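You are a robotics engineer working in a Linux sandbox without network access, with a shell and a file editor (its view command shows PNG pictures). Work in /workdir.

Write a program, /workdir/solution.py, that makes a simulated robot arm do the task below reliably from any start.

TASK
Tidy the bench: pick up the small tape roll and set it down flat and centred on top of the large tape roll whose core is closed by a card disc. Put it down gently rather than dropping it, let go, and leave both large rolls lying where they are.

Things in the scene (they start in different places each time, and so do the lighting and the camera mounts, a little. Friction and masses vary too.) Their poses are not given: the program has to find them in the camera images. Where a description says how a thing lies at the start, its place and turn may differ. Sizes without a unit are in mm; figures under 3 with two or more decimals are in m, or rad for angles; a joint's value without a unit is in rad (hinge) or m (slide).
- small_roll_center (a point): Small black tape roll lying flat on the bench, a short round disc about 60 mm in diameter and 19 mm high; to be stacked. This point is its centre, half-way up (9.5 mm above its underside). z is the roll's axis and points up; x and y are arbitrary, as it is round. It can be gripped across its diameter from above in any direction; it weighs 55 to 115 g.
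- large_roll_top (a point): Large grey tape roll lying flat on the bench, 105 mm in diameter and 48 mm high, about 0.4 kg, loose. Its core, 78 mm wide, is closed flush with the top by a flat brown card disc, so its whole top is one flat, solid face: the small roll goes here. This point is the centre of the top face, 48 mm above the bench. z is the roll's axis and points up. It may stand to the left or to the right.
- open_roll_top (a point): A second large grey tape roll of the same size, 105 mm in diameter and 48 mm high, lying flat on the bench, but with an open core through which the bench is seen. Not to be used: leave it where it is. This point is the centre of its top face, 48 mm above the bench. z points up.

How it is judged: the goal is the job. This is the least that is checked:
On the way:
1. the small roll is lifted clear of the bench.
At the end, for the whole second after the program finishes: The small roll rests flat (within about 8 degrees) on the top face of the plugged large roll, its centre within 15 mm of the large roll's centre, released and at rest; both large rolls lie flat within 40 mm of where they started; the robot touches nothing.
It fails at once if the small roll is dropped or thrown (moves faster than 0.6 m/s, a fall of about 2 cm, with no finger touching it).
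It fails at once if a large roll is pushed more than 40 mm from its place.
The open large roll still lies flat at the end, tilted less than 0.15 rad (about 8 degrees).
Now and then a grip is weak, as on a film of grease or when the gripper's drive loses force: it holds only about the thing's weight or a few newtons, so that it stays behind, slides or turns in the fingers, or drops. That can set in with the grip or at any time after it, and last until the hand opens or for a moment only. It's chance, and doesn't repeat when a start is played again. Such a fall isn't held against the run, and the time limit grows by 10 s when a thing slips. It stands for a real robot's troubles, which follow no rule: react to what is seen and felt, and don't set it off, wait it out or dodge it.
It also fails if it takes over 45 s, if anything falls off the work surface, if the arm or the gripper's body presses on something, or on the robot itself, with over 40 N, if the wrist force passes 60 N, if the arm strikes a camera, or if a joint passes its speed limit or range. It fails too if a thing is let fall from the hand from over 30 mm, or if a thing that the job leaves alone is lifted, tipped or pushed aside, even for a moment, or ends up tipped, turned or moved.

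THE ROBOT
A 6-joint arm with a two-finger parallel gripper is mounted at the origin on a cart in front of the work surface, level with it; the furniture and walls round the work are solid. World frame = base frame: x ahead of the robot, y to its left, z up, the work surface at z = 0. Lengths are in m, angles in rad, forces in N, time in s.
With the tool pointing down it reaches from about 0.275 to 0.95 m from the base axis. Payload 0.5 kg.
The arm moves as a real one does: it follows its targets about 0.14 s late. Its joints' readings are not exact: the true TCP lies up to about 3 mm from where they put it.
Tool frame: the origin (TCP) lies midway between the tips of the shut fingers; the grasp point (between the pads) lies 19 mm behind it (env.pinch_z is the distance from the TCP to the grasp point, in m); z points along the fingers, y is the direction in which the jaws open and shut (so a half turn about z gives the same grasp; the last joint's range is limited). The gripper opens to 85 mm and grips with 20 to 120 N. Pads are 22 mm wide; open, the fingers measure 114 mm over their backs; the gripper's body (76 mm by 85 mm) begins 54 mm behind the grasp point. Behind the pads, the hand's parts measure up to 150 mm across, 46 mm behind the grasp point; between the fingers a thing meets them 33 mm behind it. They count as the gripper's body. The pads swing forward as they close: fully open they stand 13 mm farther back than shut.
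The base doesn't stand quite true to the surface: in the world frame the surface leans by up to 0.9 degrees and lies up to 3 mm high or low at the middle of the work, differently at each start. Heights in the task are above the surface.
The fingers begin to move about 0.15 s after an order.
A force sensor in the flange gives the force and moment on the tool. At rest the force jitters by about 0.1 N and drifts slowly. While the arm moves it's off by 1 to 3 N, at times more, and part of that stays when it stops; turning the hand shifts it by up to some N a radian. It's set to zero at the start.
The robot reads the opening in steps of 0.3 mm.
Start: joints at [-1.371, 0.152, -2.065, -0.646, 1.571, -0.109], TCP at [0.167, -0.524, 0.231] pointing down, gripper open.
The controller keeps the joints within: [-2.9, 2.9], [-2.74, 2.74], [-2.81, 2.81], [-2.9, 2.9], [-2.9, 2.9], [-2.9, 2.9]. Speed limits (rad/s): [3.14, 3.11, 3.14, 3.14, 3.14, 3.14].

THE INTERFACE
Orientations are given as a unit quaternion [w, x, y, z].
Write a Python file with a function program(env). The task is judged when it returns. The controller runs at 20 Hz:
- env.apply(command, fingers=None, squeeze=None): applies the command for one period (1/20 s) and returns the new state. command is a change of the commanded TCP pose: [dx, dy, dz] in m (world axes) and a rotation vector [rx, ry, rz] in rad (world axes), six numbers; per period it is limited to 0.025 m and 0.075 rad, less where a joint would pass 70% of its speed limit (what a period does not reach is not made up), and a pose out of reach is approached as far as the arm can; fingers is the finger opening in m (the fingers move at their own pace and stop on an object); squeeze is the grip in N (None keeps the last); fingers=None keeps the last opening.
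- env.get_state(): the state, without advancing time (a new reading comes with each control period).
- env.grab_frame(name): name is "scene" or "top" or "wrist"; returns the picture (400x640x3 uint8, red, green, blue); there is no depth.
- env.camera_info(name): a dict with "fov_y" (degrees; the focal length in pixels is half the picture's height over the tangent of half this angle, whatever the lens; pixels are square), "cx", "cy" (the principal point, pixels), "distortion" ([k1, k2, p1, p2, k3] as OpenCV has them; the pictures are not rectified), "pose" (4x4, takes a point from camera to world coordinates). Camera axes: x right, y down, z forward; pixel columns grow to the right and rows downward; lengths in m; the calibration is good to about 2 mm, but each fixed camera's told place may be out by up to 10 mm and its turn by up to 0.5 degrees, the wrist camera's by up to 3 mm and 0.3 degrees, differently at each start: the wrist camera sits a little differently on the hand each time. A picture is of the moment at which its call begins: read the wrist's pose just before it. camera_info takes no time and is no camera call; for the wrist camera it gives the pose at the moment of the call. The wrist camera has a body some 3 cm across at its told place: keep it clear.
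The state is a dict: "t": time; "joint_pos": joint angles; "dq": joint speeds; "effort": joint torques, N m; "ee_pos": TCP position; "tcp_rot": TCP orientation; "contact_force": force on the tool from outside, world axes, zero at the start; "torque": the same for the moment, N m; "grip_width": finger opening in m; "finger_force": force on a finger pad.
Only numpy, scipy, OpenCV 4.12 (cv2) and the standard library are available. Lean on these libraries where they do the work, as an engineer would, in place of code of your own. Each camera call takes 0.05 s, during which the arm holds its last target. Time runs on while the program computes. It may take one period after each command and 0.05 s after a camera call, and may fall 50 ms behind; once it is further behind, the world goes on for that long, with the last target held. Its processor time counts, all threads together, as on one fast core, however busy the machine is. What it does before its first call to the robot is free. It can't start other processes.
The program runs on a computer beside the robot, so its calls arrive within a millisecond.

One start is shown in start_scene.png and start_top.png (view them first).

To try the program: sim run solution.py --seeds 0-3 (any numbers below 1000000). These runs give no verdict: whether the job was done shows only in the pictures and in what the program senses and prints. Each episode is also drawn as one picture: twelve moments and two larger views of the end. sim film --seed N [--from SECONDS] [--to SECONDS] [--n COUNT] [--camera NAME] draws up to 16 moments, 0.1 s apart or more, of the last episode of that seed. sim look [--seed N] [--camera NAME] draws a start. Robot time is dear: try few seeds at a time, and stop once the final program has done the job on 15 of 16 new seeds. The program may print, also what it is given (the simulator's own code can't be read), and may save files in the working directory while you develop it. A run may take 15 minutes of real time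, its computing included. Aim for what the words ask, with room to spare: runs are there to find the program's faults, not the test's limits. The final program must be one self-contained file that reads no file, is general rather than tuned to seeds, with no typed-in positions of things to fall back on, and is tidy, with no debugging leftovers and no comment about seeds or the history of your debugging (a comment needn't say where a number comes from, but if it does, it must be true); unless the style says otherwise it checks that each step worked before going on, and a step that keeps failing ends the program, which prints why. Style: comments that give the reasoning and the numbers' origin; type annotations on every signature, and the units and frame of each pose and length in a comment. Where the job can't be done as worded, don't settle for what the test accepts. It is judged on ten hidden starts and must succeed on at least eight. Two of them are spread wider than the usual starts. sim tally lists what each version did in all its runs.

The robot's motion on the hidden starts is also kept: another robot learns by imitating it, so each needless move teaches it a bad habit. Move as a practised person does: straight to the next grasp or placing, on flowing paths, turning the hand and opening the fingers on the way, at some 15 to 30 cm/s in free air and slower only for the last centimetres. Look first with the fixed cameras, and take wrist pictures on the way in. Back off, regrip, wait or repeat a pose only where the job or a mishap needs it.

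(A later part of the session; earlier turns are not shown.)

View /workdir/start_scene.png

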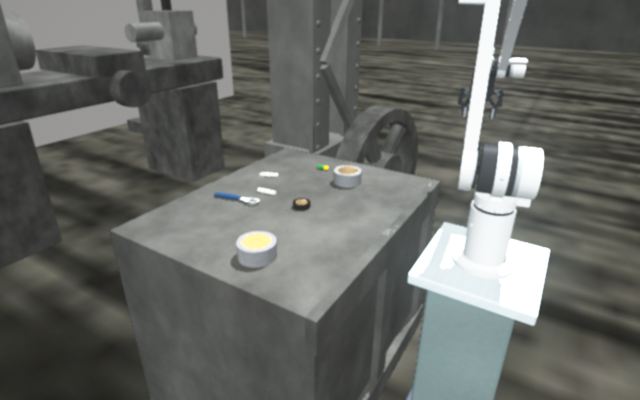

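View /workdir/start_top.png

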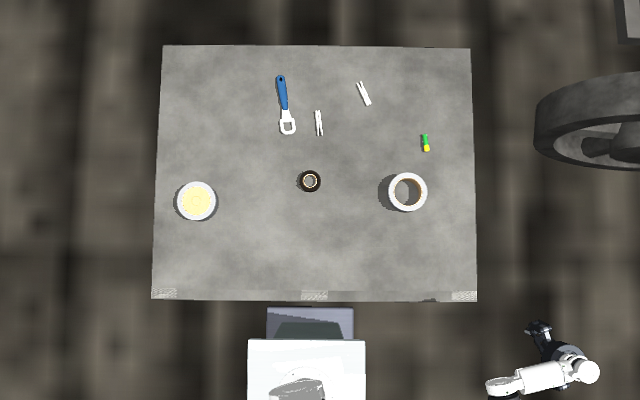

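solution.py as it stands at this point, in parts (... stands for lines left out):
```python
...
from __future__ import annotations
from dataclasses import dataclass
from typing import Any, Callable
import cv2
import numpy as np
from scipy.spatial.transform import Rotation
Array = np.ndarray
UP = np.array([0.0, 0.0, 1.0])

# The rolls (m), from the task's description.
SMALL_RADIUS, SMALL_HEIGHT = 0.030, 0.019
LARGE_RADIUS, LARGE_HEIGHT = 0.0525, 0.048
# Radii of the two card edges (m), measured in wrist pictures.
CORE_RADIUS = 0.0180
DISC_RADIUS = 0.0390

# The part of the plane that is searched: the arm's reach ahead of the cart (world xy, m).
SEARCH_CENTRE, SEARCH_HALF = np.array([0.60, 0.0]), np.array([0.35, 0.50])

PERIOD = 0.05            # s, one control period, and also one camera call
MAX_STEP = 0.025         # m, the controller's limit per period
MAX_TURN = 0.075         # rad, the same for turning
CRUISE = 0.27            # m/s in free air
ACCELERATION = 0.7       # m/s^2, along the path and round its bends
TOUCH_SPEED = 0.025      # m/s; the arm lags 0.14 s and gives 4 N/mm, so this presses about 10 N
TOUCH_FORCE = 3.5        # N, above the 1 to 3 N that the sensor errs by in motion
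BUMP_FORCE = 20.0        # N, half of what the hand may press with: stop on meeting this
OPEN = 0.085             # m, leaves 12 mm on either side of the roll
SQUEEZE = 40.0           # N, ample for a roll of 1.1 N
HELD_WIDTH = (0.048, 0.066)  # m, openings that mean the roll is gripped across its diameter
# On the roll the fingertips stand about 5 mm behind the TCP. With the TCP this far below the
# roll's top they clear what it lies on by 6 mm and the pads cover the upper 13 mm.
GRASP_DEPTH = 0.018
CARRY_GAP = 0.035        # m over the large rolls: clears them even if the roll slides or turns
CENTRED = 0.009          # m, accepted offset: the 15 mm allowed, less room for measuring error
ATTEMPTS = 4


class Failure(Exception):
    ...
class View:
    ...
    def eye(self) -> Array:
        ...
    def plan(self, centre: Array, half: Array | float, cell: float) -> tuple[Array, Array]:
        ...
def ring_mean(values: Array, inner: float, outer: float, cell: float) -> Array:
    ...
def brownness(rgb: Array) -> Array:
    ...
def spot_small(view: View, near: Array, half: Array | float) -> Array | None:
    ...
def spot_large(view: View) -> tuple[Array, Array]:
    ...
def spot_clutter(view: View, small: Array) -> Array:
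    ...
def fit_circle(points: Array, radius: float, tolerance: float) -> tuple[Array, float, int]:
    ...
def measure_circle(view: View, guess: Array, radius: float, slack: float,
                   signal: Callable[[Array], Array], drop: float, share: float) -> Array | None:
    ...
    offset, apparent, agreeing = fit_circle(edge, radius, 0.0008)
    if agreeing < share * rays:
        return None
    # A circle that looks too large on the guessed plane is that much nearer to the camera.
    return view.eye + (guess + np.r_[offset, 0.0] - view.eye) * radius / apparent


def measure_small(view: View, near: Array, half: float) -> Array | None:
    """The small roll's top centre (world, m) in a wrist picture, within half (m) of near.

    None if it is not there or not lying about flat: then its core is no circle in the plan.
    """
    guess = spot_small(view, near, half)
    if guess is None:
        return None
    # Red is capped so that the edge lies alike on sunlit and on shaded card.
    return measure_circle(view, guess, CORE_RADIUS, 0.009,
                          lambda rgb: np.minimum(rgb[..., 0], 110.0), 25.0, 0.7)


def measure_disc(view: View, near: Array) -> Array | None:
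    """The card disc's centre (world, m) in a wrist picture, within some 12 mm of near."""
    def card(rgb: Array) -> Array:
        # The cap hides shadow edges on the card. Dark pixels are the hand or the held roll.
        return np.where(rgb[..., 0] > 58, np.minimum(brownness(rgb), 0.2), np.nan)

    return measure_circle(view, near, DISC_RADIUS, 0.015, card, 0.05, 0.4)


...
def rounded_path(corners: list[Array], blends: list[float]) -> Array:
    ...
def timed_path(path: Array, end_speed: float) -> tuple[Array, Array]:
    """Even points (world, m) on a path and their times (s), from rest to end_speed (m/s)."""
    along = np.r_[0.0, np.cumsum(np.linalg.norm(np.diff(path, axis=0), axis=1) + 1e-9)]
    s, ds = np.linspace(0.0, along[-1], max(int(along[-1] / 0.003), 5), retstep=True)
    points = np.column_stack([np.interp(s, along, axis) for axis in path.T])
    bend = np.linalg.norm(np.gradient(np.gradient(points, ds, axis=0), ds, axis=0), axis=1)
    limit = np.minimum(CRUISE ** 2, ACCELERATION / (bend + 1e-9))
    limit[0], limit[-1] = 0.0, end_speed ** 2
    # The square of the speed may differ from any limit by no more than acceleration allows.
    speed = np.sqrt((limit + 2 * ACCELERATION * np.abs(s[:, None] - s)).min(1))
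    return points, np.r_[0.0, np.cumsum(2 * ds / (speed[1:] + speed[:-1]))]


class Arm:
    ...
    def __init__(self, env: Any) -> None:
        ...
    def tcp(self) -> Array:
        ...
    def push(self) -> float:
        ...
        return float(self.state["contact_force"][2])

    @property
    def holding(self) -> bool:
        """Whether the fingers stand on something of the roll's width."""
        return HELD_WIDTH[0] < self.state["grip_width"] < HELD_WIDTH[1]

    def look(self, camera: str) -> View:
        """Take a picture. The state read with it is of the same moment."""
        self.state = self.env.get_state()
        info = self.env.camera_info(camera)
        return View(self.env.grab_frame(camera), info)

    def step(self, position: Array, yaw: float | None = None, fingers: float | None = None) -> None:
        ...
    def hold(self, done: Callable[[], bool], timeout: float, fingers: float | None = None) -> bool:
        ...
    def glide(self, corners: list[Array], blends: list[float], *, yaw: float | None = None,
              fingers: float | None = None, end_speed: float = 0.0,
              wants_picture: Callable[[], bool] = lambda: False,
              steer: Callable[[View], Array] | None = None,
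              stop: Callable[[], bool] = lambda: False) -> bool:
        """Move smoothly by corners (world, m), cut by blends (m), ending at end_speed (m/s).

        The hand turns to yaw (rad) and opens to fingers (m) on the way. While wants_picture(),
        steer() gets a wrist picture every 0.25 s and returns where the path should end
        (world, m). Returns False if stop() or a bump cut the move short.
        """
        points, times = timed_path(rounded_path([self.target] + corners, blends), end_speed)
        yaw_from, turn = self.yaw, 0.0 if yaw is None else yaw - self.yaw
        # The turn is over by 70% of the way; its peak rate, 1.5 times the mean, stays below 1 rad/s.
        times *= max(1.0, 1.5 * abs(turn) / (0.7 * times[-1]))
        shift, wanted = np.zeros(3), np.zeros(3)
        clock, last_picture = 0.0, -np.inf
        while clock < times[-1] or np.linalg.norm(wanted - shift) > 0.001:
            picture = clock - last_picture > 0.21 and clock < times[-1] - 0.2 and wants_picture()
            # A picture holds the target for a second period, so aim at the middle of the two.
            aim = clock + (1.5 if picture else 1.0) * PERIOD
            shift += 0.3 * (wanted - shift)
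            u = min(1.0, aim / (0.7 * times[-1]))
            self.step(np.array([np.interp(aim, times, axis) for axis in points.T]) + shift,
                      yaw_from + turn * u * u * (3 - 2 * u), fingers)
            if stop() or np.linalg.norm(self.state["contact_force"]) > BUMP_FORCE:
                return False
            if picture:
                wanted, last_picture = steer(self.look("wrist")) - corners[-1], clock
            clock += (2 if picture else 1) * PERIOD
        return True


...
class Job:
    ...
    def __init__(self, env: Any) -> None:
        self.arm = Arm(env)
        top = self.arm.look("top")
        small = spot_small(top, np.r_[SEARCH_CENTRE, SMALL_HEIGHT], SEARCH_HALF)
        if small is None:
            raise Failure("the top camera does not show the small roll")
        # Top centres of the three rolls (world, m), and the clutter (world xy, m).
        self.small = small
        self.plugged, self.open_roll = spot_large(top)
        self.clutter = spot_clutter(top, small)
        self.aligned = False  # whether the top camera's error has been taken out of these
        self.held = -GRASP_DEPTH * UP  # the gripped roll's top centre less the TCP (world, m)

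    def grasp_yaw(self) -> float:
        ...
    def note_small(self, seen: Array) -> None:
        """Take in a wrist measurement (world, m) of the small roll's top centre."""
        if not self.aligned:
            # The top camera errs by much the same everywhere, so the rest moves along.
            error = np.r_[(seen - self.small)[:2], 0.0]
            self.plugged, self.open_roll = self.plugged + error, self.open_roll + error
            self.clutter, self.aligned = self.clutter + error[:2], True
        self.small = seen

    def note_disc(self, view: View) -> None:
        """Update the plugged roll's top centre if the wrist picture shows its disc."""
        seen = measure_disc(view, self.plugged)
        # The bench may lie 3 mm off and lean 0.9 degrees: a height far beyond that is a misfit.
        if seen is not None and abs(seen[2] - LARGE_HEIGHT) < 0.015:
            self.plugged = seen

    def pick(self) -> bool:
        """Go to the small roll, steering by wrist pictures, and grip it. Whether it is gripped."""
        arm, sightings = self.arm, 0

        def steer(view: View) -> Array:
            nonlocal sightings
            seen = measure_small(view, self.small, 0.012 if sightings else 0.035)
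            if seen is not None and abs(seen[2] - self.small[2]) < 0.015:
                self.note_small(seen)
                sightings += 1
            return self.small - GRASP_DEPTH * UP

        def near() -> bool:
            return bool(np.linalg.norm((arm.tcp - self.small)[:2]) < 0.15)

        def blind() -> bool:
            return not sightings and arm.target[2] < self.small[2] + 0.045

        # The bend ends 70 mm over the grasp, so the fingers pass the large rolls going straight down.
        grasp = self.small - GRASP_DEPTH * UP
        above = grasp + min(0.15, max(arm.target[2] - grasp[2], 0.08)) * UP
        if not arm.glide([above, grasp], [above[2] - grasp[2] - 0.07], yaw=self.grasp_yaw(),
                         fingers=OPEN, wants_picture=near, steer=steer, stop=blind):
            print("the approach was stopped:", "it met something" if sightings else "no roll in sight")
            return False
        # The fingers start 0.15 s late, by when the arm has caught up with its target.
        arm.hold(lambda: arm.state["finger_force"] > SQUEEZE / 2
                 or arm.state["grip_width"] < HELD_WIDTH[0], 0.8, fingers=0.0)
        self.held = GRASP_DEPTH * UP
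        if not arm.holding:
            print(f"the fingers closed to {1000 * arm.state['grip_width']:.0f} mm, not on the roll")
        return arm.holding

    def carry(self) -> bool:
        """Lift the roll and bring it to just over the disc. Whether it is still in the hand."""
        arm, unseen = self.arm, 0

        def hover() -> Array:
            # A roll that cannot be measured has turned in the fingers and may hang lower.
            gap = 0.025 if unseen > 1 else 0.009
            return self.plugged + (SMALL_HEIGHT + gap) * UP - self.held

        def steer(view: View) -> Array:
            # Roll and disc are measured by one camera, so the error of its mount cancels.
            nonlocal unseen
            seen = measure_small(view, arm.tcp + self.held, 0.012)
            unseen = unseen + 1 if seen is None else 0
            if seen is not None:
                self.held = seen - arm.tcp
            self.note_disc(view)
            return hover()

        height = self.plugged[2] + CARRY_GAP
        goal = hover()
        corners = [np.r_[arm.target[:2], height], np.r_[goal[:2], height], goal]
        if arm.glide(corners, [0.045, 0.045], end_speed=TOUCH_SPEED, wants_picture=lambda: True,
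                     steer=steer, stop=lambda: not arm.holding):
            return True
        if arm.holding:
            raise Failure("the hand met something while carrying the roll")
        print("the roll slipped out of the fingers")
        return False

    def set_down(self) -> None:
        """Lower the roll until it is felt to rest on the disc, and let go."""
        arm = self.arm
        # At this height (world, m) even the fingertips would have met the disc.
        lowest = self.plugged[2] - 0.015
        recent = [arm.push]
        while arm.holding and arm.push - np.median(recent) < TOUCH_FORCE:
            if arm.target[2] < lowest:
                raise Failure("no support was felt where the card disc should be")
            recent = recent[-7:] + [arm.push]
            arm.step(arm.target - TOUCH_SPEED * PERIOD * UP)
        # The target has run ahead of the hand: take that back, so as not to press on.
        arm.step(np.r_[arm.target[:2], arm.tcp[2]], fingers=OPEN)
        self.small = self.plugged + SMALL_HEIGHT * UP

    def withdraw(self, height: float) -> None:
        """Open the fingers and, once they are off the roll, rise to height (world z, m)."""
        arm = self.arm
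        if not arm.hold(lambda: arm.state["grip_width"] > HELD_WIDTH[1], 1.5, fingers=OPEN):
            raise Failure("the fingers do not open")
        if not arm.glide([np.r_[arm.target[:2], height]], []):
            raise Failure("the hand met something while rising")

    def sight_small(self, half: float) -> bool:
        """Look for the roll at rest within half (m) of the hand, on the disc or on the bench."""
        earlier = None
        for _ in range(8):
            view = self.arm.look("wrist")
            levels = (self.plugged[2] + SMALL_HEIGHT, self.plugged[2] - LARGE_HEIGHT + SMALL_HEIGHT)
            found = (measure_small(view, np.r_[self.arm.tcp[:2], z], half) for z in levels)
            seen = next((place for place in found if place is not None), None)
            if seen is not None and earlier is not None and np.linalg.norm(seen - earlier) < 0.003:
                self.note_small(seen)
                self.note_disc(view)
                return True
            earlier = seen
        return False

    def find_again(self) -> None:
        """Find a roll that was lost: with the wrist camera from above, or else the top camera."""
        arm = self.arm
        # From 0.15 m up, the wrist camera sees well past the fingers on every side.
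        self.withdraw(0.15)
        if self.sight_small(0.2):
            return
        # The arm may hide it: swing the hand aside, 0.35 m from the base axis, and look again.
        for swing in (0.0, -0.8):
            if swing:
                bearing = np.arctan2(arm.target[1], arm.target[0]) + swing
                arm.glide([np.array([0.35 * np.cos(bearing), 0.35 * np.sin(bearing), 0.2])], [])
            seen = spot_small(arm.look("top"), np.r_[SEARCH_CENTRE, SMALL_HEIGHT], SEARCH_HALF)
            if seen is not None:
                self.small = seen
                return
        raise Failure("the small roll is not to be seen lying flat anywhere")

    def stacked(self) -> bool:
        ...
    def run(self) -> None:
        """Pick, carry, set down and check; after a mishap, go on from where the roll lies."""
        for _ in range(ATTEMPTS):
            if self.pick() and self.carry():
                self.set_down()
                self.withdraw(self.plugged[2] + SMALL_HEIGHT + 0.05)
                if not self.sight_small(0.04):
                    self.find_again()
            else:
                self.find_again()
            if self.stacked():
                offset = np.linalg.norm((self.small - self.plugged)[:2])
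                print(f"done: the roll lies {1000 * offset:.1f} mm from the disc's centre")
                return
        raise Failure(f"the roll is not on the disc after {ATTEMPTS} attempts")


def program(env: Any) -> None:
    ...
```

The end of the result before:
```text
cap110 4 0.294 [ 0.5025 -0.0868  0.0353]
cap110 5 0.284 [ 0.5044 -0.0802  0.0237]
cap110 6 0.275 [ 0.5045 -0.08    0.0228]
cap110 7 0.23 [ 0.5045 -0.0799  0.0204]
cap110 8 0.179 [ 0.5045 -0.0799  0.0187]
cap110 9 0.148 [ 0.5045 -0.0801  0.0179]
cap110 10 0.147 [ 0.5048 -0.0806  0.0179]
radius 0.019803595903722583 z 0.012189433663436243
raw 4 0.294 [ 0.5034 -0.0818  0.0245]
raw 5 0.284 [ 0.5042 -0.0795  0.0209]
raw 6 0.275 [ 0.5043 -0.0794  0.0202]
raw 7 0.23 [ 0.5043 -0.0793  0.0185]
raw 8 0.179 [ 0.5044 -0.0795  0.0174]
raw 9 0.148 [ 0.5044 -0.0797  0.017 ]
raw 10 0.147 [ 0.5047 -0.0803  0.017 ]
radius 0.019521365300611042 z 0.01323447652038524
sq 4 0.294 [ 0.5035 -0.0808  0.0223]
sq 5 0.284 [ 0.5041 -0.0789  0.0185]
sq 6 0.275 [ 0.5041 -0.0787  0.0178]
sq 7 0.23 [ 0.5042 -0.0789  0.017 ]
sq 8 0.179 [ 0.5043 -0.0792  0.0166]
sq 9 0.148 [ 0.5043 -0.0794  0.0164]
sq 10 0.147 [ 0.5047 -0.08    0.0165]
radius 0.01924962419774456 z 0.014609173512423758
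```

```bash
cd /workdir; python3 - <<'E'
s=open('solution.py').read()
s=s.replace("CORE_RADIUS = 0.0180","CORE_RADIUS = 0.0190")
s=s.replace('''    # Red is capped so that the edge lies alike on sunlit and on shaded card.
    return measure_circle(view, guess, CORE_RADIUS, 0.009,
                          lambda rgb: np.minimum(rgb[..., 0], 110.0), 25.0, 0.7)''','''    # Red sets the card core off best from the black tape round it.
    return measure_circle(view, guess, CORE_RADIUS, 0.009, lambda rgb: rgb[..., 0], 20.0, 0.6)''')
s=s.replace("self.held = -GRASP_DEPTH * UP","self.held = GRASP_DEPTH * UP")
open('solution.py','w').write(s)
E
cat > tail.txt <<'E'

import pickle
_program=program
LOG=[];FR=[]
def _wrap(name):
    f=globals()[name]
    def g(v,*a):
        r=f(v,*a); print('   ',name,'t=%.2f'%LOG[-1]['t'],'eye z %.3f'%v.eye[2],None if r is None else (r*1000).round(1)); return r
    globals()[name]=g
_wrap('measure_small');_wrap('measure_disc')
def _w2(name):
    f=getattr(Job,name)
    def g(self,*a):
        r=f(self,*a); s=self.arm.state
        print(name,'->',r,'t=%.2f'%s['t'],'tcp',(s['ee_pos']*1000).round(1),'w %.1f'%(s['grip_width']*1000),'F',s['contact_force'].round(1),'held',(self.held*1000).round(1)); return r
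    setattr(Job,name,g)
for _n in 'grasp_yaw pick carry set_down withdraw find_again'.split(): _w2(_n)
class Spy:
    def __init__(s,e): s.e=e; s.n=0; s.sab=0
    def __getattr__(s,n): return getattr(s.e,n)
    def apply(s,c,f=None,q=None):
        f=sabotage(s,f)
        r=s.e.apply(c,f,q); LOG.append(dict(r,cmd=c)); return r
    def grab_frame(s,n):
        i=s.e.camera_info(n); st=s.e.get_state(); im=s.e.grab_frame(n); FR.append((st,i,im,n)); return im
def sabotage(s,f): return f
def program(env):
    try: _program(Spy(env))
    finally:
        k=int(FR[0][1]['pose'][0,3]*1e7); print('id',k); pickle.dump((LOG,FR),open('data/r%d.pkl'%k,'wb'))
E
cat solution.py tail.txt > dbg.py; sim run dbg.py --seeds 0-2
```

```text
seed 0: ran (7.55 s, 0.05 s of it while the program computed)
  peaks (forces smoothed over 0.04 s; joint_speed as a share of its limit): {'wrist_N': 8.64, 'joint_speed': 0.28}
  printed:
    grasp_yaw -> -1.2619881328043605 t=0.00 tcp [ 167.1 -523.5  230.6] w 85.5 F [0. 0. 0.] held [ 0.  0. 18.]
        measure_small t=1.80 eye z 0.319 [ 456.8 -133.6   29.9]
        measure_small t=2.05 eye z 0.306 [ 457.4 -132.2   29.6]
        measure_small t=2.30 eye z 0.281 [ 458.1 -131.1   28.1]
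        measure_small t=2.55 eye z 0.224 [ 458.3 -130.7   25.3]
    pick -> True t=3.25 tcp [ 459.3 -131.3   10.7] w 55.9 F [-1.3  0.3  4.8] held [ 0.  0. 18.]
        measure_small t=3.30 eye z 0.154 [ 457.7 -131.8   22.9]
        measure_disc t=3.30 eye z 0.154 None
        measure_small t=3.55 eye z 0.161 [ 456.1 -131.2   30.6]
        measure_disc t=3.55 eye z 0.161 None
        measure_small t=3.80 eye z 0.206 [ 461.  -133.1   75. ]
        measure_disc t=3.80 eye z 0.206 [ 570.1 -238.8   49. ]
        measure_small t=4.05 eye z 0.232 [ 485.3 -152.6  100.4]
        measure_disc t=4.05 eye z 0.232 [ 570.5 -238.6   49.2]
        measure_small t=4.30 eye z 0.236 [ 529.5 -193.9  104.4]
        measure_disc t=4.30 eye z 0.236 [ 571.  -239.    50.8]
    carry -> True t=4.65 tcp [ 571.4 -234.3   76.5] w 55.7 F [ 0.7 -0.1 -1.2] held [-1.9  0.1 11.3]
    set_down -> None t=5.30 tcp [ 574.2 -240.2   56.6] w 55.7 F [-1.9  1.1  8.6] held [-1.9  0.1 11.3]
    withdraw -> None t=6.15 tcp [ 573.1 -239.6  116.9] w 85.0 F [0.1 0.1 0.6] held [-1.9  0.1 11.3]
        measure_small t=6.15 eye z 0.260 [ 572.  -239.1   67.9]
        measure_small t=6.15 eye z 0.262 [ 572.  -239.1   68. ]
        measure_disc t=6.15 eye z 0.262 [ 572.1 -240.    52.3]
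    done: the roll lies 0.9 mm from the disc's centre
    id 3975746
seed 1: ran (8.95 s, 0.05 s of it while the program computed)
  peaks (forces smoothed over 0.04 s; joint_speed as a share of its limit): {'wrist_N': 7.48, 'joint_speed': 0.2}
  printed:
    grasp_yaw -> -1.2620097209742493 t=0.00 tcp [ 167.1 -523.5  230.6] w 85.5 F [0. 0. 0.] held [ 0.  0. 18.]
        measure_small t=2.75 eye z 0.309 [590.8  81.5  24.5]
        measure_small t=3.00 eye z 0.302 [591.8  82.9  23.9]
        measure_small t=3.25 eye z 0.273 [592.5  83.6  23.1]
        measure_small t=3.50 eye z 0.213 [592.9  84.1  20.3]
    pick -> True t=4.20 tcp [594.   83.8   5.8] w 56.2 F [-0.1 -0.2  1.1] held [ 0.  0. 18.]
        measure_small t=4.25 eye z 0.148 [595.   84.3  18.7]
        measure_disc t=4.25 eye z 0.148 None
        measure_small t=4.50 eye z 0.155 [593.2  84.2  25.5]
        measure_disc t=4.50 eye z 0.155 None
        measure_small t=4.75 eye z 0.203 [595.1  82.5  73.3]
        measure_disc t=4.75 eye z 0.203 None
        measure_small t=5.00 eye z 0.229 [595.2  51.1  99.4]
        measure_disc t=5.00 eye z 0.229 None
        measure_small t=5.25 eye z 0.230 [595.2 -11.5 100.7]
        measure_disc t=5.25 eye z 0.230 None
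        measure_small t=5.50 eye z 0.232 [594.8 -78.5 102.5]
        measure_disc t=5.50 eye z 0.232 [ 599.  -180.6   47.8]
        measure_small t=5.75 eye z 0.232 [ 596.6 -142.2  101.8]
        measure_disc t=5.75 eye z 0.232 [ 599.3 -181.8   48.7]
    carry -> True t=6.05 tcp [ 597.1 -179.7   69.3] w 55.9 F [ 0.6 -0.6 -0.6] held [ 0.9  0.4 12.9]
    set_down -> None t=6.70 tcp [ 599.9 -183.2   53. ] w 55.9 F [-2.2  0.3  8.7] held [ 0.9  0.4 12.9]
    withdraw -> None t=7.55 tcp [ 598.4 -182.7  114.2] w 85.0 F [-0.2 -0.3  0.6] held [ 0.9  0.4 12.9]
        measure_small t=7.55 eye z 0.257 [ 600.5 -182.1   66.5]
        measure_small t=7.55 eye z 0.259 [ 600.5 -182.1   66.7]
        measure_disc t=7.55 eye z 0.259 [ 599.5 -182.7   50.4]
    done: the roll lies 1.1 mm from the disc's centre
    id 4090129
seed 2: ran (8.2 s)
  peaks (forces smoothed over 0.04 s; joint_speed as a share of its limit): {'wrist_N': 10.25, 'joint_speed': 0.23}
  printed:
    grasp_yaw -> -1.2619940324396226 t=0.00 tcp [ 167.1 -523.5  230.6] w 85.5 F [0. 0. 0.] held [ 0.  0. 18.]
        measure_small t=2.35 eye z 0.310 [544.8  -5.8  24.3]
        measure_small t=2.60 eye z 0.302 [545.3  -5.   26. ]
        measure_small t=2.85 eye z 0.273 [545.8  -3.8  23.6]
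        measure_small t=3.10 eye z 0.214 [546.2  -3.6  20.8]
    pick -> True t=3.80 tcp [547.6  -3.9   6.3] w 56.5 F [0.2 0.1 3.2] held [ 0.  0. 18.]
        measure_small t=3.85 eye z 0.149 [546.2  -4.   19.5]
        measure_disc t=3.85 eye z 0.149 None
        measure_small t=4.10 eye z 0.155 [544.3  -3.9  26.1]
        measure_disc t=4.10 eye z 0.155 None
        measure_small t=4.35 eye z 0.202 [546.8  -5.8  72.5]
        measure_disc t=4.35 eye z 0.202 None
        measure_small t=4.60 eye z 0.227 [546.3 -36.7  97.8]
        measure_disc t=4.60 eye z 0.227 [ 548.4 -187.5   44.1]
        measure_small t=4.85 eye z 0.232 [548.1 -98.  102.1]
        measure_disc t=4.85 eye z 0.232 [ 549.3 -188.2   46.7]
        measure_small t=5.10 eye z 0.229 [ 549.2 -158.8   98.7]
        measure_disc t=5.10 eye z 0.229 [ 550.1 -189.5   46.4]
    carry -> True t=5.30 tcp [ 550.9 -184.2   72. ] w 56.5 F [-0.1 -0.2 -1.5] held [-1.6  0.2 12.7]
    set_down -> None t=5.95 tcp [ 553.3 -190.4   51.4] w 56.5 F [-2.9  1.  11.7] held [-1.6  0.2 12.7]
    withdraw -> None t=6.80 tcp [ 551.  -189.7  111.8] w 85.0 F [1.  0.2 0.2] held [-1.6  0.2 12.7]
        measure_small t=6.80 eye z 0.255 [ 551.3 -189.9   65.9]
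        measure_small t=6.80 eye z 0.257 [ 551.3 -189.9   65.9]
        measure_disc t=6.80 eye z 0.257 [ 549.9 -188.7   46. ]
    done: the roll lies 1.9 mm from the disc's centre
    id 3781351
seed 0 drawn, picture: /workdir/pics/film_16_0.png
seed 1 drawn, picture: /workdir/pics/film_16_1.png
seed 2 drawn, picture: /workdir/pics/film_16_2.png
3 run
```

View /workdir/pics/film_16_0.png

```bash
cd /workdir; python3 - <<'E'
import pickle,numpy as np
np.set_printoptions(precision=1,suppress=True,linewidth=200)
L,F=pickle.load(open('data/r3975746.pkl','rb'))
for a,b in zip(L,L[1:]):
    print('%.2f'%b['t'],b['ee_pos']*1000,'v %.0f'%(np.linalg.norm(b['ee_pos']-a['ee_pos'])/(b['t']-a['t'])*1000),b['cmd'][:3]*1000,b['contact_force'],'%.1f %.0f'%(b['grip_width']*1000,b['finger_force']))
E
```

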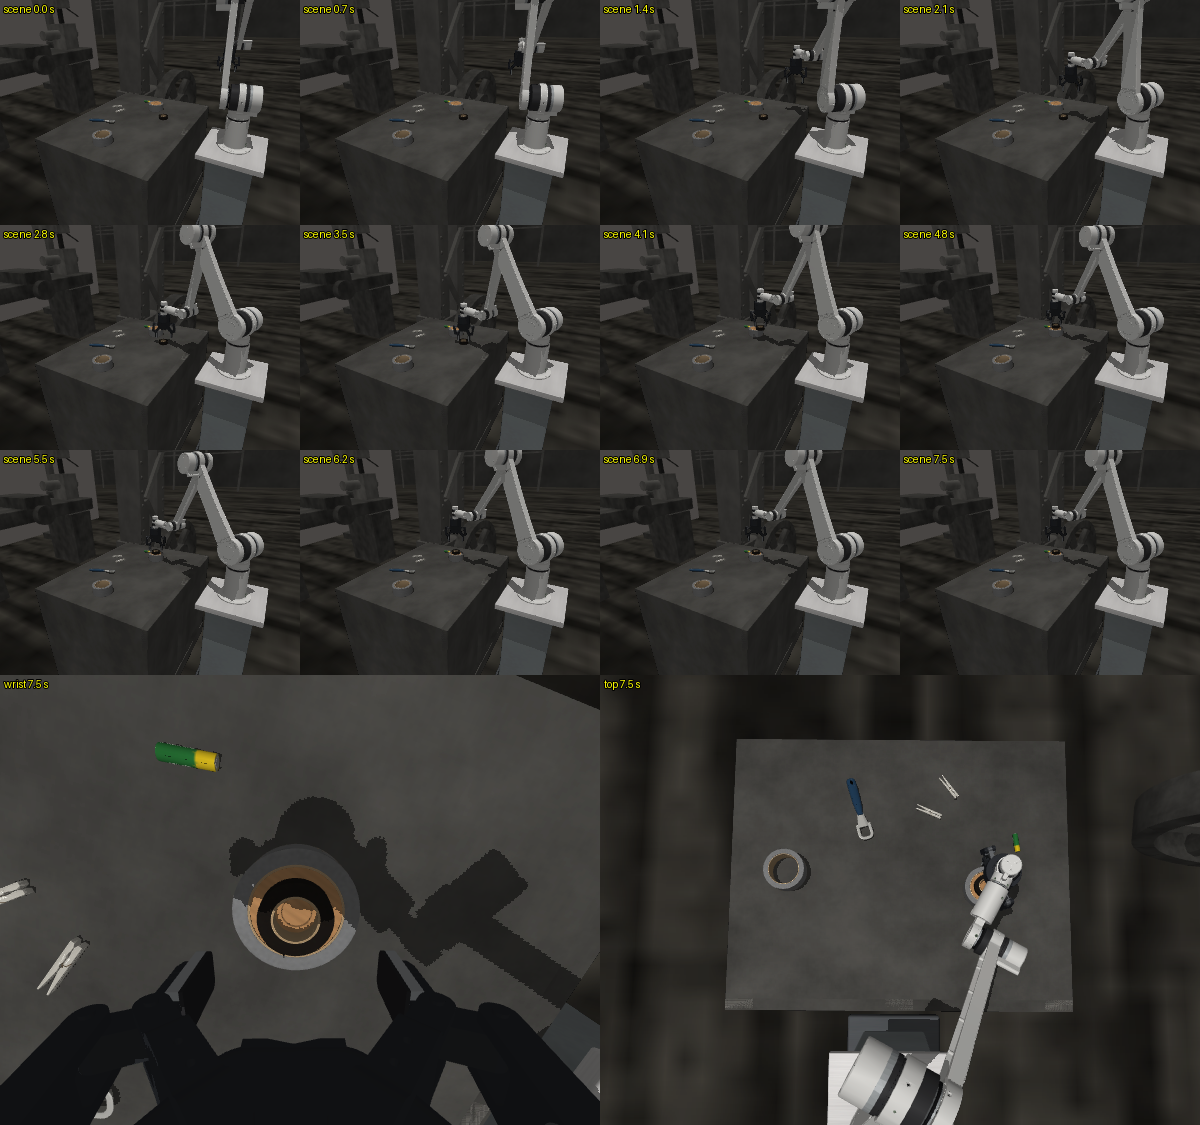

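```text
0.20 [ 167.1 -523.5  230.6] v 0 [ 1.2  1.5 -0.3] [-0.3 -0.1 -0.4] 85.5 0
0.25 [ 167.1 -523.4  230.6] v 1 [ 2.6  3.4 -0.7] [-0.5 -0.5  0.2] 85.5 0
0.30 [ 168.  -522.6  230.3] v 24 [ 3.6  4.8 -1. ] [-0.8 -0.8  0.4] 85.0 0
0.35 [ 169.9 -520.4  229.6] v 61 [ 4.7  6.2 -1.2] [-0.5  0.2  0.7] 85.0 0
0.40 [ 172.9 -516.3  228.6] v 103 [ 5.7  7.6 -1.5] [-1.  -0.6  0.6] 85.0 0
0.45 [ 177.  -510.7  227.5] v 141 [ 6.7  9.  -1.8] [-0.2 -0.6  0.6] 85.0 0
0.50 [ 182.2 -503.8  226.3] v 175 [ 7.7 10.3 -2.1] [-0.6 -0.6  0.4] 85.0 0
0.55 [ 188.5 -495.5  224.9] v 209 [ 8.  10.7 -2.1] [-0.7 -0.3 -1. ] 85.0 0
0.60 [ 195.6 -486.2  223.3] v 236 [ 8.  10.7 -2.1] [-1.1 -0.6  0.1] 85.0 0
0.65 [ 203.1 -476.2  221.5] v 253 [ 8.  10.7 -2.1] [-0.6  0.8  0.3] 85.0 0
0.70 [ 210.9 -465.9  219.5] v 263 [ 8.  10.7 -2.1] [-1.2 -0.2  0.1] 85.0 0
0.75 [ 218.8 -455.3  217.4] v 267 [ 8.  10.7 -2.1] [-1.4 -0.8  0.9] 85.0 0
0.80 [ 226.8 -444.7  215.3] v 269 [ 8.  10.7 -2.1] [-0.9  0.3 -0.3] 85.0 0
0.85 [ 234.8 -434.1  213.2] v 269 [ 8.  10.7 -2.1] [ 0.  -1.1  0.2] 85.0 0
0.90 [ 242.8 -423.4  211. ] v 270 [ 8.  10.7 -2.1] [-0.7 -0.6 -0.2] 85.0 0
0.95 [ 250.8 -412.8  208.9] v 270 [ 8.  10.7 -2.1] [-0.7 -1.1 -0.5] 85.0 0
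1.00 [ 258.7 -402.1  206.8] v 270 [ 8.  10.7 -2.1] [ 0.   0.1 -0.8] 85.0 0
1.05 [ 266.7 -391.5  204.6] v 270 [ 8.  10.7 -2.1] [-0.3 -0.1  0.1] 85.0 0
1.10 [ 274.7 -380.8  202.5] v 270 [ 8.  10.7 -2.1] [-0.1 -0.1 -0.4] 85.0 0
1.15 [ 282.7 -370.2  200.4] v 270 [ 8.  10.7 -2.1] [ 0.3 -0.  -0.2] 85.0 0
1.20 [ 290.7 -359.5  198.2] v 270 [ 8.  10.7 -2.1] [ 0.7  0.9 -0.6] 85.0 0
1.25 [ 298.6 -348.9  196.1] v 270 [ 8.  10.7 -2.1] [-0.6 -0.1 -0. ] 85.0 0
1.30 [ 306.6 -338.2  193.9] v 269 [ 8.  10.7 -2.1] [-1.2 -0.3 -0.2] 85.0 0
1.35 [ 314.6 -327.6  191.8] v 269 [ 8.  10.7 -2.1] [-0.5  0.4 -1.2] 85.0 0
1.40 [ 322.5 -316.9  189.8] v 269 [ 8.  10.7 -2.1] [-0.1  1.3 -0.8] 85.0 0
1.45 [ 330.6 -306.4  188.3] v 267 [ 8.  10.7 -2.1] [-0.3 -1.  -0.2] 85.0 0
1.50 [ 338.6 -295.8  187.2] v 266 [ 8.  10.7 -2.1] [-0.1  0.9 -0.1] 85.0 0
1.55 [ 346.8 -285.4  186. ] v 266 [ 8.  10.7 -2.1] [-0.3  0.4  0.3] 85.0 0
1.60 [ 354.9 -274.8  184.4] v 268 [ 8.  10.7 -2.1] [-0.2  1.   0.1] 85.0 0
1.65 [ 362.9 -264.2  182.4] v 269 [ 8.  10.7 -2.1] [0.2 0.9 0.8] 85.0 0
1.70 [ 370.9 -253.5  180.2] v 270 [ 8.  10.7 -2.1] [-0.2 -0.2 -0.2] 85.0 0
1.75 [ 378.8 -242.9  178. ] v 270 [ 8.  10.7 -2.1] [ 0.1  0.7 -0.7] 85.0 0
1.80 [ 386.7 -232.   175.6] v 272 [12.  16.  -3.2] [-0.8 -0.1 -0.2] 85.0 0
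1.90 [ 401.2 -208.7  169.3] v 281 [ 9.8 14.2 -0.5] [ 0.9  0.3 -0.2] 85.0 0
1.95 [ 406.8 -198.7  166.6] v 236 [ 6.2  9.1 -1.7] [ 0.8  0.1 -0.8] 85.0 0
2.00 [ 413.2 -189.   165.1] v 236 [ 6.   8.6 -3.8] [-0.3 -0.2  0.1] 85.0 0
2.05 [ 420.2 -179.7  163.9] v 233 [ 8.  11.  -8.9] [ 0.7 -0.1  0.3] 85.0 0
2.15 [ 433.3 -162.5  157.6] v 225 [  6.4   9.  -11.8] [-0.3  1.2 -0.3] 85.0 0
2.20 [ 438.  -155.8  152.6] v 192 [ 3.3  4.7 -9.3] [-1.2 -0.1  0.7] 85.0 0
2.25 [ 442.9 -149.7  146.2] v 202 [  2.6   3.6 -10.8] [0.1 0.4 1.2] 85.0 0
2.30 [ 447.6 -144.6  138.3] v 211 [  2.5   3.4 -19.1] [-0.4  1.4  1.1] 85.0 0
2.40 [ 455.8 -137.5  117.7] v 233 [  0.8   1.2 -20.5] [ 0.4  0.6 -0.7] 85.0 0
2.45 [ 457.7 -135.4  106.5] v 230 [  0.1   0.2 -13.7] [-0.2  1.2  0.2] 85.0 0
2.50 [ 459.4 -134.2   94.4] v 246 [  0.1   0.2 -13. ] [-0.3  0.1  0.6] 85.0 0
2.55 [ 459.9 -133.3   80.8] v 273 [  0.    0.1 -16.1] [-0.1  0.1  0.2] 85.0 0
2.65 [ 459.  -132.    53.1] v 278 [  0.1   0.2 -13. ] [ 0.4  0.1 -1.1] 85.0 0
2.70 [ 458.4 -131.5   42.4] v 215 [ 0.1  0.1 -6.5] [-0.4  0.9 -1.3] 85.0 0
2.75 [ 458.4 -131.3   33.5] v 178 [ 0.   0.1 -4.6] [ 0.2  0.7 -0.9] 85.0 0
2.80 [ 457.8 -130.9   25.4] v 161 [ 0.   0.1 -1.9] [ 0.7  0.  -1.2] 85.0 0
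2.85 [ 456.9 -130.4   18.9] v 132 [ 0.   0.  -1.6] [-0.1 -0.6 -0.4] 85.0 0
2.90 [ 456.3 -130.1   14.4] v 91 [0. 0. 0.] [ 0.4 -0.3 -0.3] 85.0 0
2.95 [ 456.  -129.9   11.7] v 56 [0. 0. 0.] [ 0.2  0.3 -0.2] 85.0 0
3.00 [ 455.9 -129.9   10.2] v 28 [0. 0. 0.] [-0.2 -0.5 -0.2] 85.0 0
3.05 [ 456.2 -130.     9.8] v 11 [0. 0. 0.] [ 0.1  0.1 -0.1] 79.5 0
3.10 [ 457.  -130.3    9.9] v 16 [0. 0. 0.] [0.3 0.7 0.1] 72.8 0
3.15 [ 457.7 -130.6   10. ] v 16 [0. 0. 0.] [ 0.3  0.  -0.6] 65.8 0
3.20 [ 458.2 -130.9   10.1] v 12 [0. 0. 0.] [-0.4 -0.7  0.1] 58.5 0
3.25 [ 459.3 -131.3   10.7] v 25 [0. 0. 0.] [-1.3  0.3  4.8] 55.9 41
3.30 [ 459.5 -131.4   10.7] v 5 [0.  0.  2.5] [-0.9  0.6  5. ] 55.9 41
3.40 [ 459.5 -131.4   10.7] v 0 [0.5 0.1 7.2] [ 0.7 -0.1  6.1] 55.9 41
3.45 [ 458.6 -131.    10.8] v 19 [0.4 0.1 7.3] [-0.3  0.1 -1. ] 55.7 42
3.50 [ 457.5 -130.5   12.9] v 48 [0.3 0.1 8.7] [-0.2  0.8 -2.8] 55.7 42
3.55 [ 457.7 -130.7   18.4] v 111 [ 0.4 -0.2 15.6] [ 0.2 -0.4 -2.6] 55.7 42
3.65 [ 459.4 -131.3   36.6] v 183 [ 2.2 -2.1 14.7] [-0.3  0.1 -0.9] 55.7 42
3.70 [ 459.9 -131.5   45.6] v 180 [ 2.6 -2.5  7.6] [-0.3 -0.  -0.7] 55.7 42
3.75 [ 460.4 -131.8   54.3] v 174 [ 3.4 -3.3  6. ] [-0.7  0.5 -1.7] 55.7 42
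3.80 [ 462.8 -132.8   63.1] v 183 [ 6.9 -6.9  6.6] [-0.3  0.5 -0.3] 55.7 42
3.90 [ 471.1 -138.6   77.9] v 180 [ 8.6 -7.4  4.2] [ 0.2 -0.3 -0.9] 55.7 42
3.95 [ 475.4 -142.3   82.4] v 144 [ 7.4 -6.5  1.1] [-0.7  1.  -0.6] 55.7 42
4.00 [ 480.3 -146.7   85.5] v 147 [ 8.8 -8.2  0.3] [-2.3  1.5 -1.9] 55.7 42
4.05 [ 487.2 -152.7   89. ] v 195 [ 14.  -13.7   0.2] [-0.8  1.  -0.5] 55.7 42
4.15 [ 505.3 -168.8   93. ] v 246 [ 14.3 -13.9   0.3] [ 0.3 -0.4 -0.5] 55.7 42
4.20 [ 513.4 -176.5   93.2] v 222 [ 9.5 -9.2  0.2] [-0.   0.   0.1] 55.7 42
4.25 [ 521.9 -184.9   93. ] v 241 [ 9.  -8.8 -0.1] [-0.4 -0.2 -0.3] 55.7 42
4.30 [ 531.4 -194.    93.1] v 263 [ 11.1 -11.   -2.2] [-0.1  0.1 -0.4] 55.7 42
4.40 [ 550.3 -212.1   92.5] v 261 [ 8.  -7.9 -4.1] [-0.2 -0.2 -0.3] 55.7 42
4.45 [ 557.  -218.7   91.2] v 191 [ 3.5 -3.4 -3.7] [ 0.6  0.4 -1. ] 55.7 42
4.50 [ 562.7 -224.3   89. ] v 166 [ 2.3 -2.2 -4.6] [ 0.4 -0.2 -0.7] 55.7 42
4.55 [ 567.4 -229.    85.9] v 145 [ 1.  -0.9 -4.4] [ 1.1  0.6 -0.5] 55.7 42
4.60 [ 570.2 -232.2   81.5] v 123 [ 0.3 -0.2 -2.7] [ 1.   0.1 -0.3] 55.7 42
4.65 [ 571.4 -234.3   76.5] v 111 [ 0.1 -0.1 -1.2] [ 0.7 -0.1 -1.2] 55.7 42
4.70 [ 571.8 -235.7   72.2] v 90 [ 0.   0.  -1.3] [-0.2 -0.3 -0.8] 55.7 42
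4.75 [ 571.8 -236.5   69.1] v 64 [ 0.   0.  -1.3] [-0.2 -0.6 -0.6] 55.7 42
4.80 [ 571.9 -237.1   67.2] v 40 [ 0.   0.  -1.3] [-0.2  0.1 -1.4] 55.7 42
4.85 [ 572.1 -237.8   66.1] v 26 [ 0.   0.  -1.3] [-0.  -0.4 -1. ] 55.7 42
4.90 [ 572.5 -238.3   65.3] v 21 [ 0.   0.  -1.3] [ 0.1  0.2 -0.7] 55.7 42
4.95 [ 572.8 -238.7   64.4] v 21 [ 0.   0.  -1.3] [ 0.1  0.4 -0.8] 55.7 42
5.00 [ 572.9 -239.    63.2] v 24 [ 0.   0.  -1.3] [-0.1  0.1 -0.5] 55.7 42
5.05 [ 572.9 -239.2   61.9] v 27 [ 0.   0.  -1.3] [-0.3 -0.  -0.6] 55.7 42
5.10 [ 572.9 -239.3   60.5] v 28 [ 0.   0.  -1.3] [-0.5  0.1 -1. ] 55.7 42
5.15 [ 572.9 -239.4   59.1] v 28 [ 0.   0.  -1.3] [-0.9 -0.1 -1.1] 55.7 42
5.20 [ 572.9 -239.4   57.7] v 27 [ 0.   0.  -1.3] [-0.4 -0.3 -1. ] 55.7 42
5.25 [ 573.1 -239.6   56.7] v 22 [ 0.   0.  -1.3] [-2.2 -0.5  6. ] 55.7 43
5.30 [ 574.2 -240.2   56.6] v 25 [0.  0.  4.5] [-1.9  1.1  8.6] 55.7 44
5.35 [ 574.6 -240.4   56.6] v 9 [0. 0. 0.] [-1.   1.1  4.9] 55.7 43
5.40 [ 574.6 -240.4   56.6] v 0 [0. 0. 0.] [-1.4  1.   4.3] 55.7 43
5.45 [ 574.2 -240.2   56.3] v 11 [0. 0. 0.] [ 0.2 -0.1  0.9] 61.6 0
5.50 [ 573.9 -240.    56. ] v 10 [0. 0. 0.] [-0.2 -0.1 -0.1] 68.6 0
5.55 [ 573.7 -239.9   55.8] v 6 [0.  0.  1.7] [ 0.1 -0.1  0.7] 75.4 0
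5.60 [ 573.3 -239.8   55.6] v 8 [0.  0.  1.9] [-0.4 -0.3 -0.4] 82.1 0
5.65 [ 573.  -239.6   56.1] v 12 [0.  0.  4.4] [-0.5  0.2 -0.2] 85.0 0
5.70 [ 572.8 -239.5   57.8] v 35 [0.  0.  6.1] [-0.3 -0.  -0.6] 85.0 0
5.75 [ 572.6 -239.4   61.1] v 66 [0.  0.  7.8] [ 0.2 -0.3 -0.7] 85.0 0
5.80 [ 572.3 -239.2   66.2] v 101 [0.  0.  9.6] [ 0.2  0.1 -0.9] 85.0 0
5.85 [ 571.9 -239.    72.9] v 135 [0.  0.  9.6] [ 0.2 -0.2 -1. ] 85.0 0
5.90 [ 571.5 -238.8   81. ] v 162 [0.  0.  7.9] [-0.3 -1.   0.2] 85.0 0
5.95 [ 571.6 -238.8   90. ] v 180 [0.  0.  6.1] [0.9 0.  0.3] 85.0 0
6.00 [ 572. -239.   99.] v 179 [0.  0.  4.4] [1.  0.8 0.9] 85.0 0
6.05 [ 572.5 -239.3  106.8] v 157 [0.  0.  1.9] [-0.2  0.   0.7] 85.0 0
6.10 [ 572.9 -239.5  112.9] v 121 [0.  0.  1.7] [0.2 0.8 0.9] 85.0 0
6.15 [ 573.1 -239.6  116.9] v 80 [0. 0. 0.] [0.1 0.1 0.6] 85.0 0
```

```bash
cd /workdir; python3 - <<'E'
s=open('solution.py').read()
def rep(a,b):
    global s
    assert s.count(a)==1,a
    s=s.replace(a,b)
rep("ACCELERATION = 0.7       # m/s^2, along the path and round its bends\n",
    "ACCELERATION = 0.7       # m/s^2, speeding up and round bends\nBRAKING = 0.45           # m/s^2, softer, so that the last centimetres are slow\n")
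rep('''    speed = np.sqrt((limit + 2 * ACCELERATION * np.abs(s[:, None] - s)).min(1))
''','''    past = s[:, None] - s
    speed = np.sqrt((limit + 2 * np.maximum(ACCELERATION * past, -BRAKING * past)).min(1))
''')
rep("clock < times[-1] - 0.2 and","clock < times[-1] - 0.1 and")
rep('''# On the roll the fingertips stand about 5 mm behind the TCP. With the TCP this far below the
# roll's top they clear what it lies on by 6 mm and the pads cover the upper 13 mm.
GRASP_DEPTH = 0.018''','''# On the roll the fingertips stand about 5 mm behind the TCP, and the arm stops some 2 mm short.
# Aimed this far (m) below the roll's top, they cover 13 mm of it and clear its support by 6 mm.
GRASP_DEPTH = 0.020''')
rep('''        self.aligned = False  # whether the top camera's error has been taken out of these
''','''        self.aligned = False  # whether the top camera's error has been taken out of these
        self.sighted = False  # whether the small roll's place comes from the wrist camera
''')
rep('''        self.small = seen

    def note_disc''','''        self.small, self.sighted = seen, True

    def note_disc''')
a=s.index("        arm, sightings = self.arm, 0"); b=s.index("    def carry(")
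s=s[:a]+'''        arm = self.arm

        def steer(view: View) -> Array:
            seen = measure_small(view, self.small, 0.012 if self.sighted else 0.035)
            if seen is not None and abs(seen[2] - self.small[2]) < 0.02:
                self.note_small(seen)
            return self.small - GRASP_DEPTH * UP

        def near() -> bool:
            return bool(np.linalg.norm((arm.tcp - self.small)[:2]) < 0.15)

        def blind() -> bool:
            # The top camera alone is not exact enough to bring the fingers down beside things.
            return not self.sighted and arm.target[2] < LARGE_HEIGHT + SMALL_HEIGHT

        grasp = self.small - GRASP_DEPTH * UP
        if self.under_hand():
            corners, blends, yaw = [grasp], [], arm.yaw
        else:
            # The bend ends 70 mm over the grasp: the fingers pass the rolls going straight down.
            rise = float(np.clip(arm.target[2] - grasp[2], 0.09, 0.15))
            corners, blends, yaw = [grasp + rise * UP, grasp], [rise - 0.07], self.grasp_yaw()
        if not arm.glide(corners, blends, yaw=yaw, fingers=OPEN,
                         wants_picture=near, steer=steer, stop=blind):
            print("the approach was stopped:", "it met something" if self.sighted else "no roll seen")
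            return False
        # The fingers start 0.15 s late, by when the arm has caught up with its target.
        arm.hold(lambda: arm.firm or arm.state["grip_width"] < HELD_WIDTH[0], 0.7, fingers=0.0)
        self.held = GRASP_DEPTH * UP
        if arm.holding and arm.firm:
            return True
        print(f"no firm grip: {1000 * arm.state['grip_width']:.0f} mm, {arm.state['finger_force']:.0f} N")
        return False

'''+s[b:]
rep('''    def look(self''','''    @property
    def firm(self) -> bool:
        """Whether the fingers press with at least half the force asked of them."""
        return self.state["finger_force"] > SQUEEZE / 2

    def look(self''')
rep('''    def pick(self)''','''    def under_hand(self) -> bool:
        """Whether the open fingers would pass either side of the small roll going straight down."""
        return bool(np.linalg.norm((self.small - self.arm.target)[:2]) < 0.008)

    def pick(self)''')
rep('''    def withdraw(self, height: float) -> None:
        """Open the fingers and, once they are off the roll, rise to height (world z, m)."""
        arm = self.arm
        if not arm.hold(lambda: arm.state["grip_width"] > HELD_WIDTH[1], 1.5, fingers=OPEN):
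            raise Failure("the fingers do not open")
        if not arm.glide([np.r_[arm.target[:2], height]], []):
            raise Failure("the hand met something while rising")
''','''    def release(self) -> None:
        """Open the fingers until they are wider than the roll."""
        arm = self.arm
        if not arm.hold(lambda: arm.state["grip_width"] > HELD_WIDTH[1], 1.5, fingers=OPEN):
            raise Failure("the fingers do not open")

    def rise(self, height: float) -> None:
        """Go straight up to height (world z, m)."""
        if not self.arm.glide([np.r_[self.arm.target[:2], height]], []):
            raise Failure("the hand met something while rising")
''')
rep('''        arm.step(np.r_[arm.target[:2], arm.tcp[2]], fingers=OPEN)
        self.small = self.plugged + SMALL_HEIGHT * UP
''','''        arm.step(np.r_[arm.target[:2], arm.tcp[2]], fingers=OPEN)
        self.release()
''')
rep('''    def sight_small(self, half: float) -> bool:
        """Look for the roll at rest within half (m) of the hand, on the disc or on the bench."""
        earlier = None
        for _ in range(8):''','''    def sight_small(self, half: float, pictures: int) -> bool:
        """Look for the roll within half (m) of the hand, on the disc or on the bench.

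        It counts as found, and at rest, once two of the pictures in a row agree.
        """
        earlier = None
        for _ in range(pictures):''')
rep('''        # From 0.15 m up, the wrist camera sees well past the fingers on every side.
        self.withdraw(0.15)
        if self.sight_small(0.2):
            return
''','''        self.release()
        if self.sight_small(0.02, 2) and self.under_hand() and not self.stacked():
            return
        # From 0.15 m up, the wrist camera sees well past the fingers.
        self.rise(0.15)
        if self.sight_small(0.2, 10):
            return
''')
rep("                self.small = seen\n                return","                self.small, self.sighted = seen, False\n                return")
rep('''                self.withdraw(self.plugged[2] + SMALL_HEIGHT + 0.05)
                if not self.sight_small(0.04):''','''                self.rise(self.plugged[2] + SMALL_HEIGHT + 0.05)
                if not self.sight_small(0.04, 4):''')
rep('''        if not arm.glide([np.r_[arm''','''''') if False else None
open('solution.py','w').write(s)
E
sed -i 's/set_down withdraw find_again/set_down rise find_again/' tail.txt
cat solution.py tail.txt > dbg.py; sim run dbg.py --seeds 3-10 | grep -v measure_ | grep -v printed
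```

```text
seed 3: ran (8.0 s, 0.05 s of it while the program computed)
  peaks (forces smoothed over 0.04 s; joint_speed as a share of its limit): {'wrist_N': 10.42, 'joint_speed': 0.25}
    grasp_yaw -> -1.2619857229287685 t=0.00 tcp [ 167.1 -523.5  230.6] w 85.5 F [0. 0. 0.] held [ 0.  0. 20.]
    pick -> True t=3.60 tcp [505.6 -80.2   0.6] w 57.0 F [-0.6  0.2  3.4] held [ 0.  0. 20.]
    carry -> True t=5.05 tcp [ 616.4 -139.2   61.7] w 57.0 F [ 0.3 -0.4 -2. ] held [-1.3  0.4 15.7]
    set_down -> None t=5.90 tcp [ 620.2 -142.8   48.2] w 69.7 F [-0.1  0.1  0.1] held [-1.3  0.4 15.7]
    rise -> None t=6.60 tcp [ 618.6 -142.2  111.4] w 85.0 F [0.  0.1 0.9] held [-1.3  0.4 15.7]
    done: the roll lies 1.5 mm from the disc's centre
    id 3759037
seed 4: ran (8.85 s, 0.05 s of it while the program computed)
  peaks (forces smoothed over 0.04 s; joint_speed as a share of its limit): {'wrist_N': 8.56, 'joint_speed': 0.3}
    grasp_yaw -> -1.2620026135646123 t=0.00 tcp [ 167.1 -523.5  230.6] w 85.5 F [0. 0. 0.] held [ 0.  0. 20.]
    pick -> True t=3.75 tcp [439.7   2.9   4.6] w 57.0 F [-0.   0.8  4.5] held [ 0.  0. 20.]
    carry -> True t=5.85 tcp [ 584.  -283.9   66.9] w 57.0 F [-0.2 -0.3 -1. ] held [-1.2  0.6 15.7]
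    set_down -> None t=6.70 tcp [ 586.3 -288.7   50. ] w 69.7 F [ 0.5 -0.3  0.3] held [-1.2  0.6 15.7]
    rise -> None t=7.45 tcp [ 585.1 -288.   115.9] w 85.0 F [-0.2 -0.   0. ] held [-1.2  0.6 15.7]
    done: the roll lies 0.9 mm from the disc's centre
    id 4070557
seed 5: ran (8.45 s)
  peaks (forces smoothed over 0.04 s; joint_speed as a share of its limit): {'wrist_N': 17.76, 'joint_speed': 0.21}
    grasp_yaw -> -1.2619826751892733 t=0.00 tcp [ 167.1 -523.5  230.6] w 85.5 F [0. 0. 0.] held [ 0.  0. 20.]
    pick -> True t=3.70 tcp [548.5 -71.5   1.3] w 57.0 F [1.1 0.2 0.9] held [ 0.  0. 20.]
    carry -> True t=5.50 tcp [518.3 132.   61.4] w 56.7 F [ 0.4 -0.2 -1.4] held [-2.1  0.8 14.8]
    set_down -> None t=6.35 tcp [519.1 134.2  49.9] w 69.7 F [ 0.7 -0.6  0.4] held [-2.1  0.8 14.8]
    rise -> None t=7.05 tcp [518.6 134.1 113. ] w 85.0 F [ 0.  -0.4  0.1] held [-2.1  0.8 14.8]
    done: the roll lies 2.2 mm from the disc's centre
    id 3711208
seed 6: ran (8.55 s, 0.05 s of it while the program computed)
  peaks (forces smoothed over 0.04 s; joint_speed as a share of its limit): {'wrist_N': 8.56, 'joint_speed': 0.29}
    grasp_yaw -> -1.2620192682225975 t=0.00 tcp [ 167.1 -523.5  230.6] w 85.5 F [0. 0. 0.] held [ 0.  0. 20.]
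    pick -> True t=3.55 tcp [439.1 -52.4   9.3] w 56.7 F [ 0.3 -0.2  3.1] held [ 0.  0. 20.]
    carry -> True t=5.60 tcp [585.8 229.7  73.2] w 56.5 F [-0.3  0.1 -0.8] held [-2.   0.3 15.4]
    set_down -> None t=6.45 tcp [589.7 232.7  54.5] w 69.4 F [-0.2  0.   0.7] held [-2.   0.3 15.4]
    rise -> None t=7.15 tcp [588.3 232.3 117.7] w 85.0 F [ 0.  -0.2  0.6] held [-2.   0.3 15.4]
    done: the roll lies 1.5 mm from the disc's centre
    id 3916833
seed 7: ran (8.4 s)
  peaks (forces smoothed over 0.04 s; joint_speed as a share of its limit): {'wrist_N': 9.38, 'joint_speed': 0.26}
    grasp_yaw -> -1.2619889649935525 t=0.00 tcp [ 167.1 -523.5  230.6] w 85.5 F [0. 0. 0.] held [ 0.  0. 20.]
    pick -> True t=3.80 tcp [487.1   6.6   5.6] w 56.7 F [-0.5 -0.   3.1] held [ 0.  0. 20.]
    carry -> True t=5.40 tcp [ 510.7 -174.6   66.9] w 56.5 F [ 0.3 -0.4 -1.3] held [-0.4  0.5 15.8]
    set_down -> None t=6.25 tcp [ 512.2 -178.    49.7] w 69.4 F [-0.2  0.2  0.6] held [-0.4  0.5 15.8]
    rise -> None t=7.00 tcp [ 511.1 -177.4  116. ] w 85.0 F [-0.3 -0.3  0.2] held [-0.4  0.5 15.8]
    done: the roll lies 1.2 mm from the disc's centre
    id 3827762
seed 8: ran (8.8 s)
  peaks (forces smoothed over 0.04 s; joint_speed as a share of its limit): {'wrist_N': 7.21, 'joint_speed': 0.22}
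    grasp_yaw -> -0.8256794376907362 t=0.00 tcp [ 167.1 -523.5  230.6] w 85.5 F [0. 0. 0.] held [ 0.  0. 20.]
    pick -> True t=4.40 tcp [523.6 174.6   3. ] w 56.7 F [ 3.8 -0.4  0.4] held [ 0.  0. 20.]
    carry -> True t=5.80 tcp [647.3 167.3  64.8] w 56.7 F [ 4.   0.  -1.3] held [-0.7  0.9 15.8]
    set_down -> None t=6.65 tcp [652.2 164.9  48.6] w 69.7 F [ 3.4 -1.3  0.1] held [-0.7  0.9 15.8]
    rise -> None t=7.40 tcp [651.2 164.7 114.8] w 85.0 F [ 2.6 -1.4 -0. ] held [-0.7  0.9 15.8]
    done: the roll lies 0.4 mm from the disc's centre
    id 3767589
seed 9: ran (8.65 s)
  peaks (forces smoothed over 0.04 s; joint_speed as a share of its limit): {'wrist_N': 8.49, 'joint_speed': 0.28}
    grasp_yaw -> -1.262002423948318 t=0.00 tcp [ 167.1 -523.5  230.6] w 85.5 F [0. 0. 0.] held [ 0.  0. 20.]
    pick -> True t=3.75 tcp [469.9 -15.6   2.5] w 57.0 F [-0.5  0.1  3.4] held [ 0.  0. 20.]
    carry -> True t=5.60 tcp [646.6 165.5  65.2] w 57.0 F [ 0.3  0.1 -1.2] held [-2.5  0.4 16.5]
    set_down -> None t=6.50 tcp [651.2 168.   45.7] w 69.7 F [ 0.6 -0.1  0.2] held [-2.5  0.4 16.5]
    rise -> None t=7.25 tcp [649.8 167.8 112.4] w 85.0 F [-0.2 -0.4 -0.8] held [-2.5  0.4 16.5]
    done: the roll lies 1.7 mm from the disc's centre
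    id 3848997
seed 10: ran (9.35 s)
  peaks (forces smoothed over 0.04 s; joint_speed as a share of its limit): {'wrist_N': 12.88, 'joint_speed': 0.29}
    grasp_yaw -> -1.2619971590346115 t=0.00 tcp [ 167.1 -523.5  230.6] w 85.5 F [0. 0. 0.] held [ 0.  0. 20.]
    pick -> True t=3.80 tcp [447.9  33.8   4.6] w 57.0 F [ 0.2 -0.   3.7] held [ 0.  0. 20.]
    carry -> True t=5.90 tcp [ 501.4 -274.2   65. ] w 58.0 F [-0.1  0.5 -1.1] held [ 0.6  1.  16.2]
    set_down -> None t=7.15 tcp [ 503.7 -278.    39.8] w 71.2 F [ 0.3  0.1 -0.5] held [ 0.6  1.  16.2]
    rise -> None t=7.95 tcp [ 501.6 -276.6  115.3] w 85.0 F [-0.4 -0.   0.4] held [ 0.6  1.  16.2]
    done: the roll lies 2.9 mm from the disc's centre
    id 3979042
seed 3 drawn, picture: /workdir/pics/film_24_3.png
seed 4 drawn, picture: /workdir/pics/film_24_4.png
seed 5 drawn, picture: /workdir/pics/film_24_5.png
seed 6 drawn, picture: /workdir/pics/film_24_6.png
seed 7 drawn, picture: /workdir/pics/film_24_7.png
seed 8 drawn, picture: /workdir/pics/film_24_8.png
seed 9 drawn, picture: /workdir/pics/film_24_9.png
seed 10 drawn, picture: /workdir/pics/film_24_10.png
8 run
```

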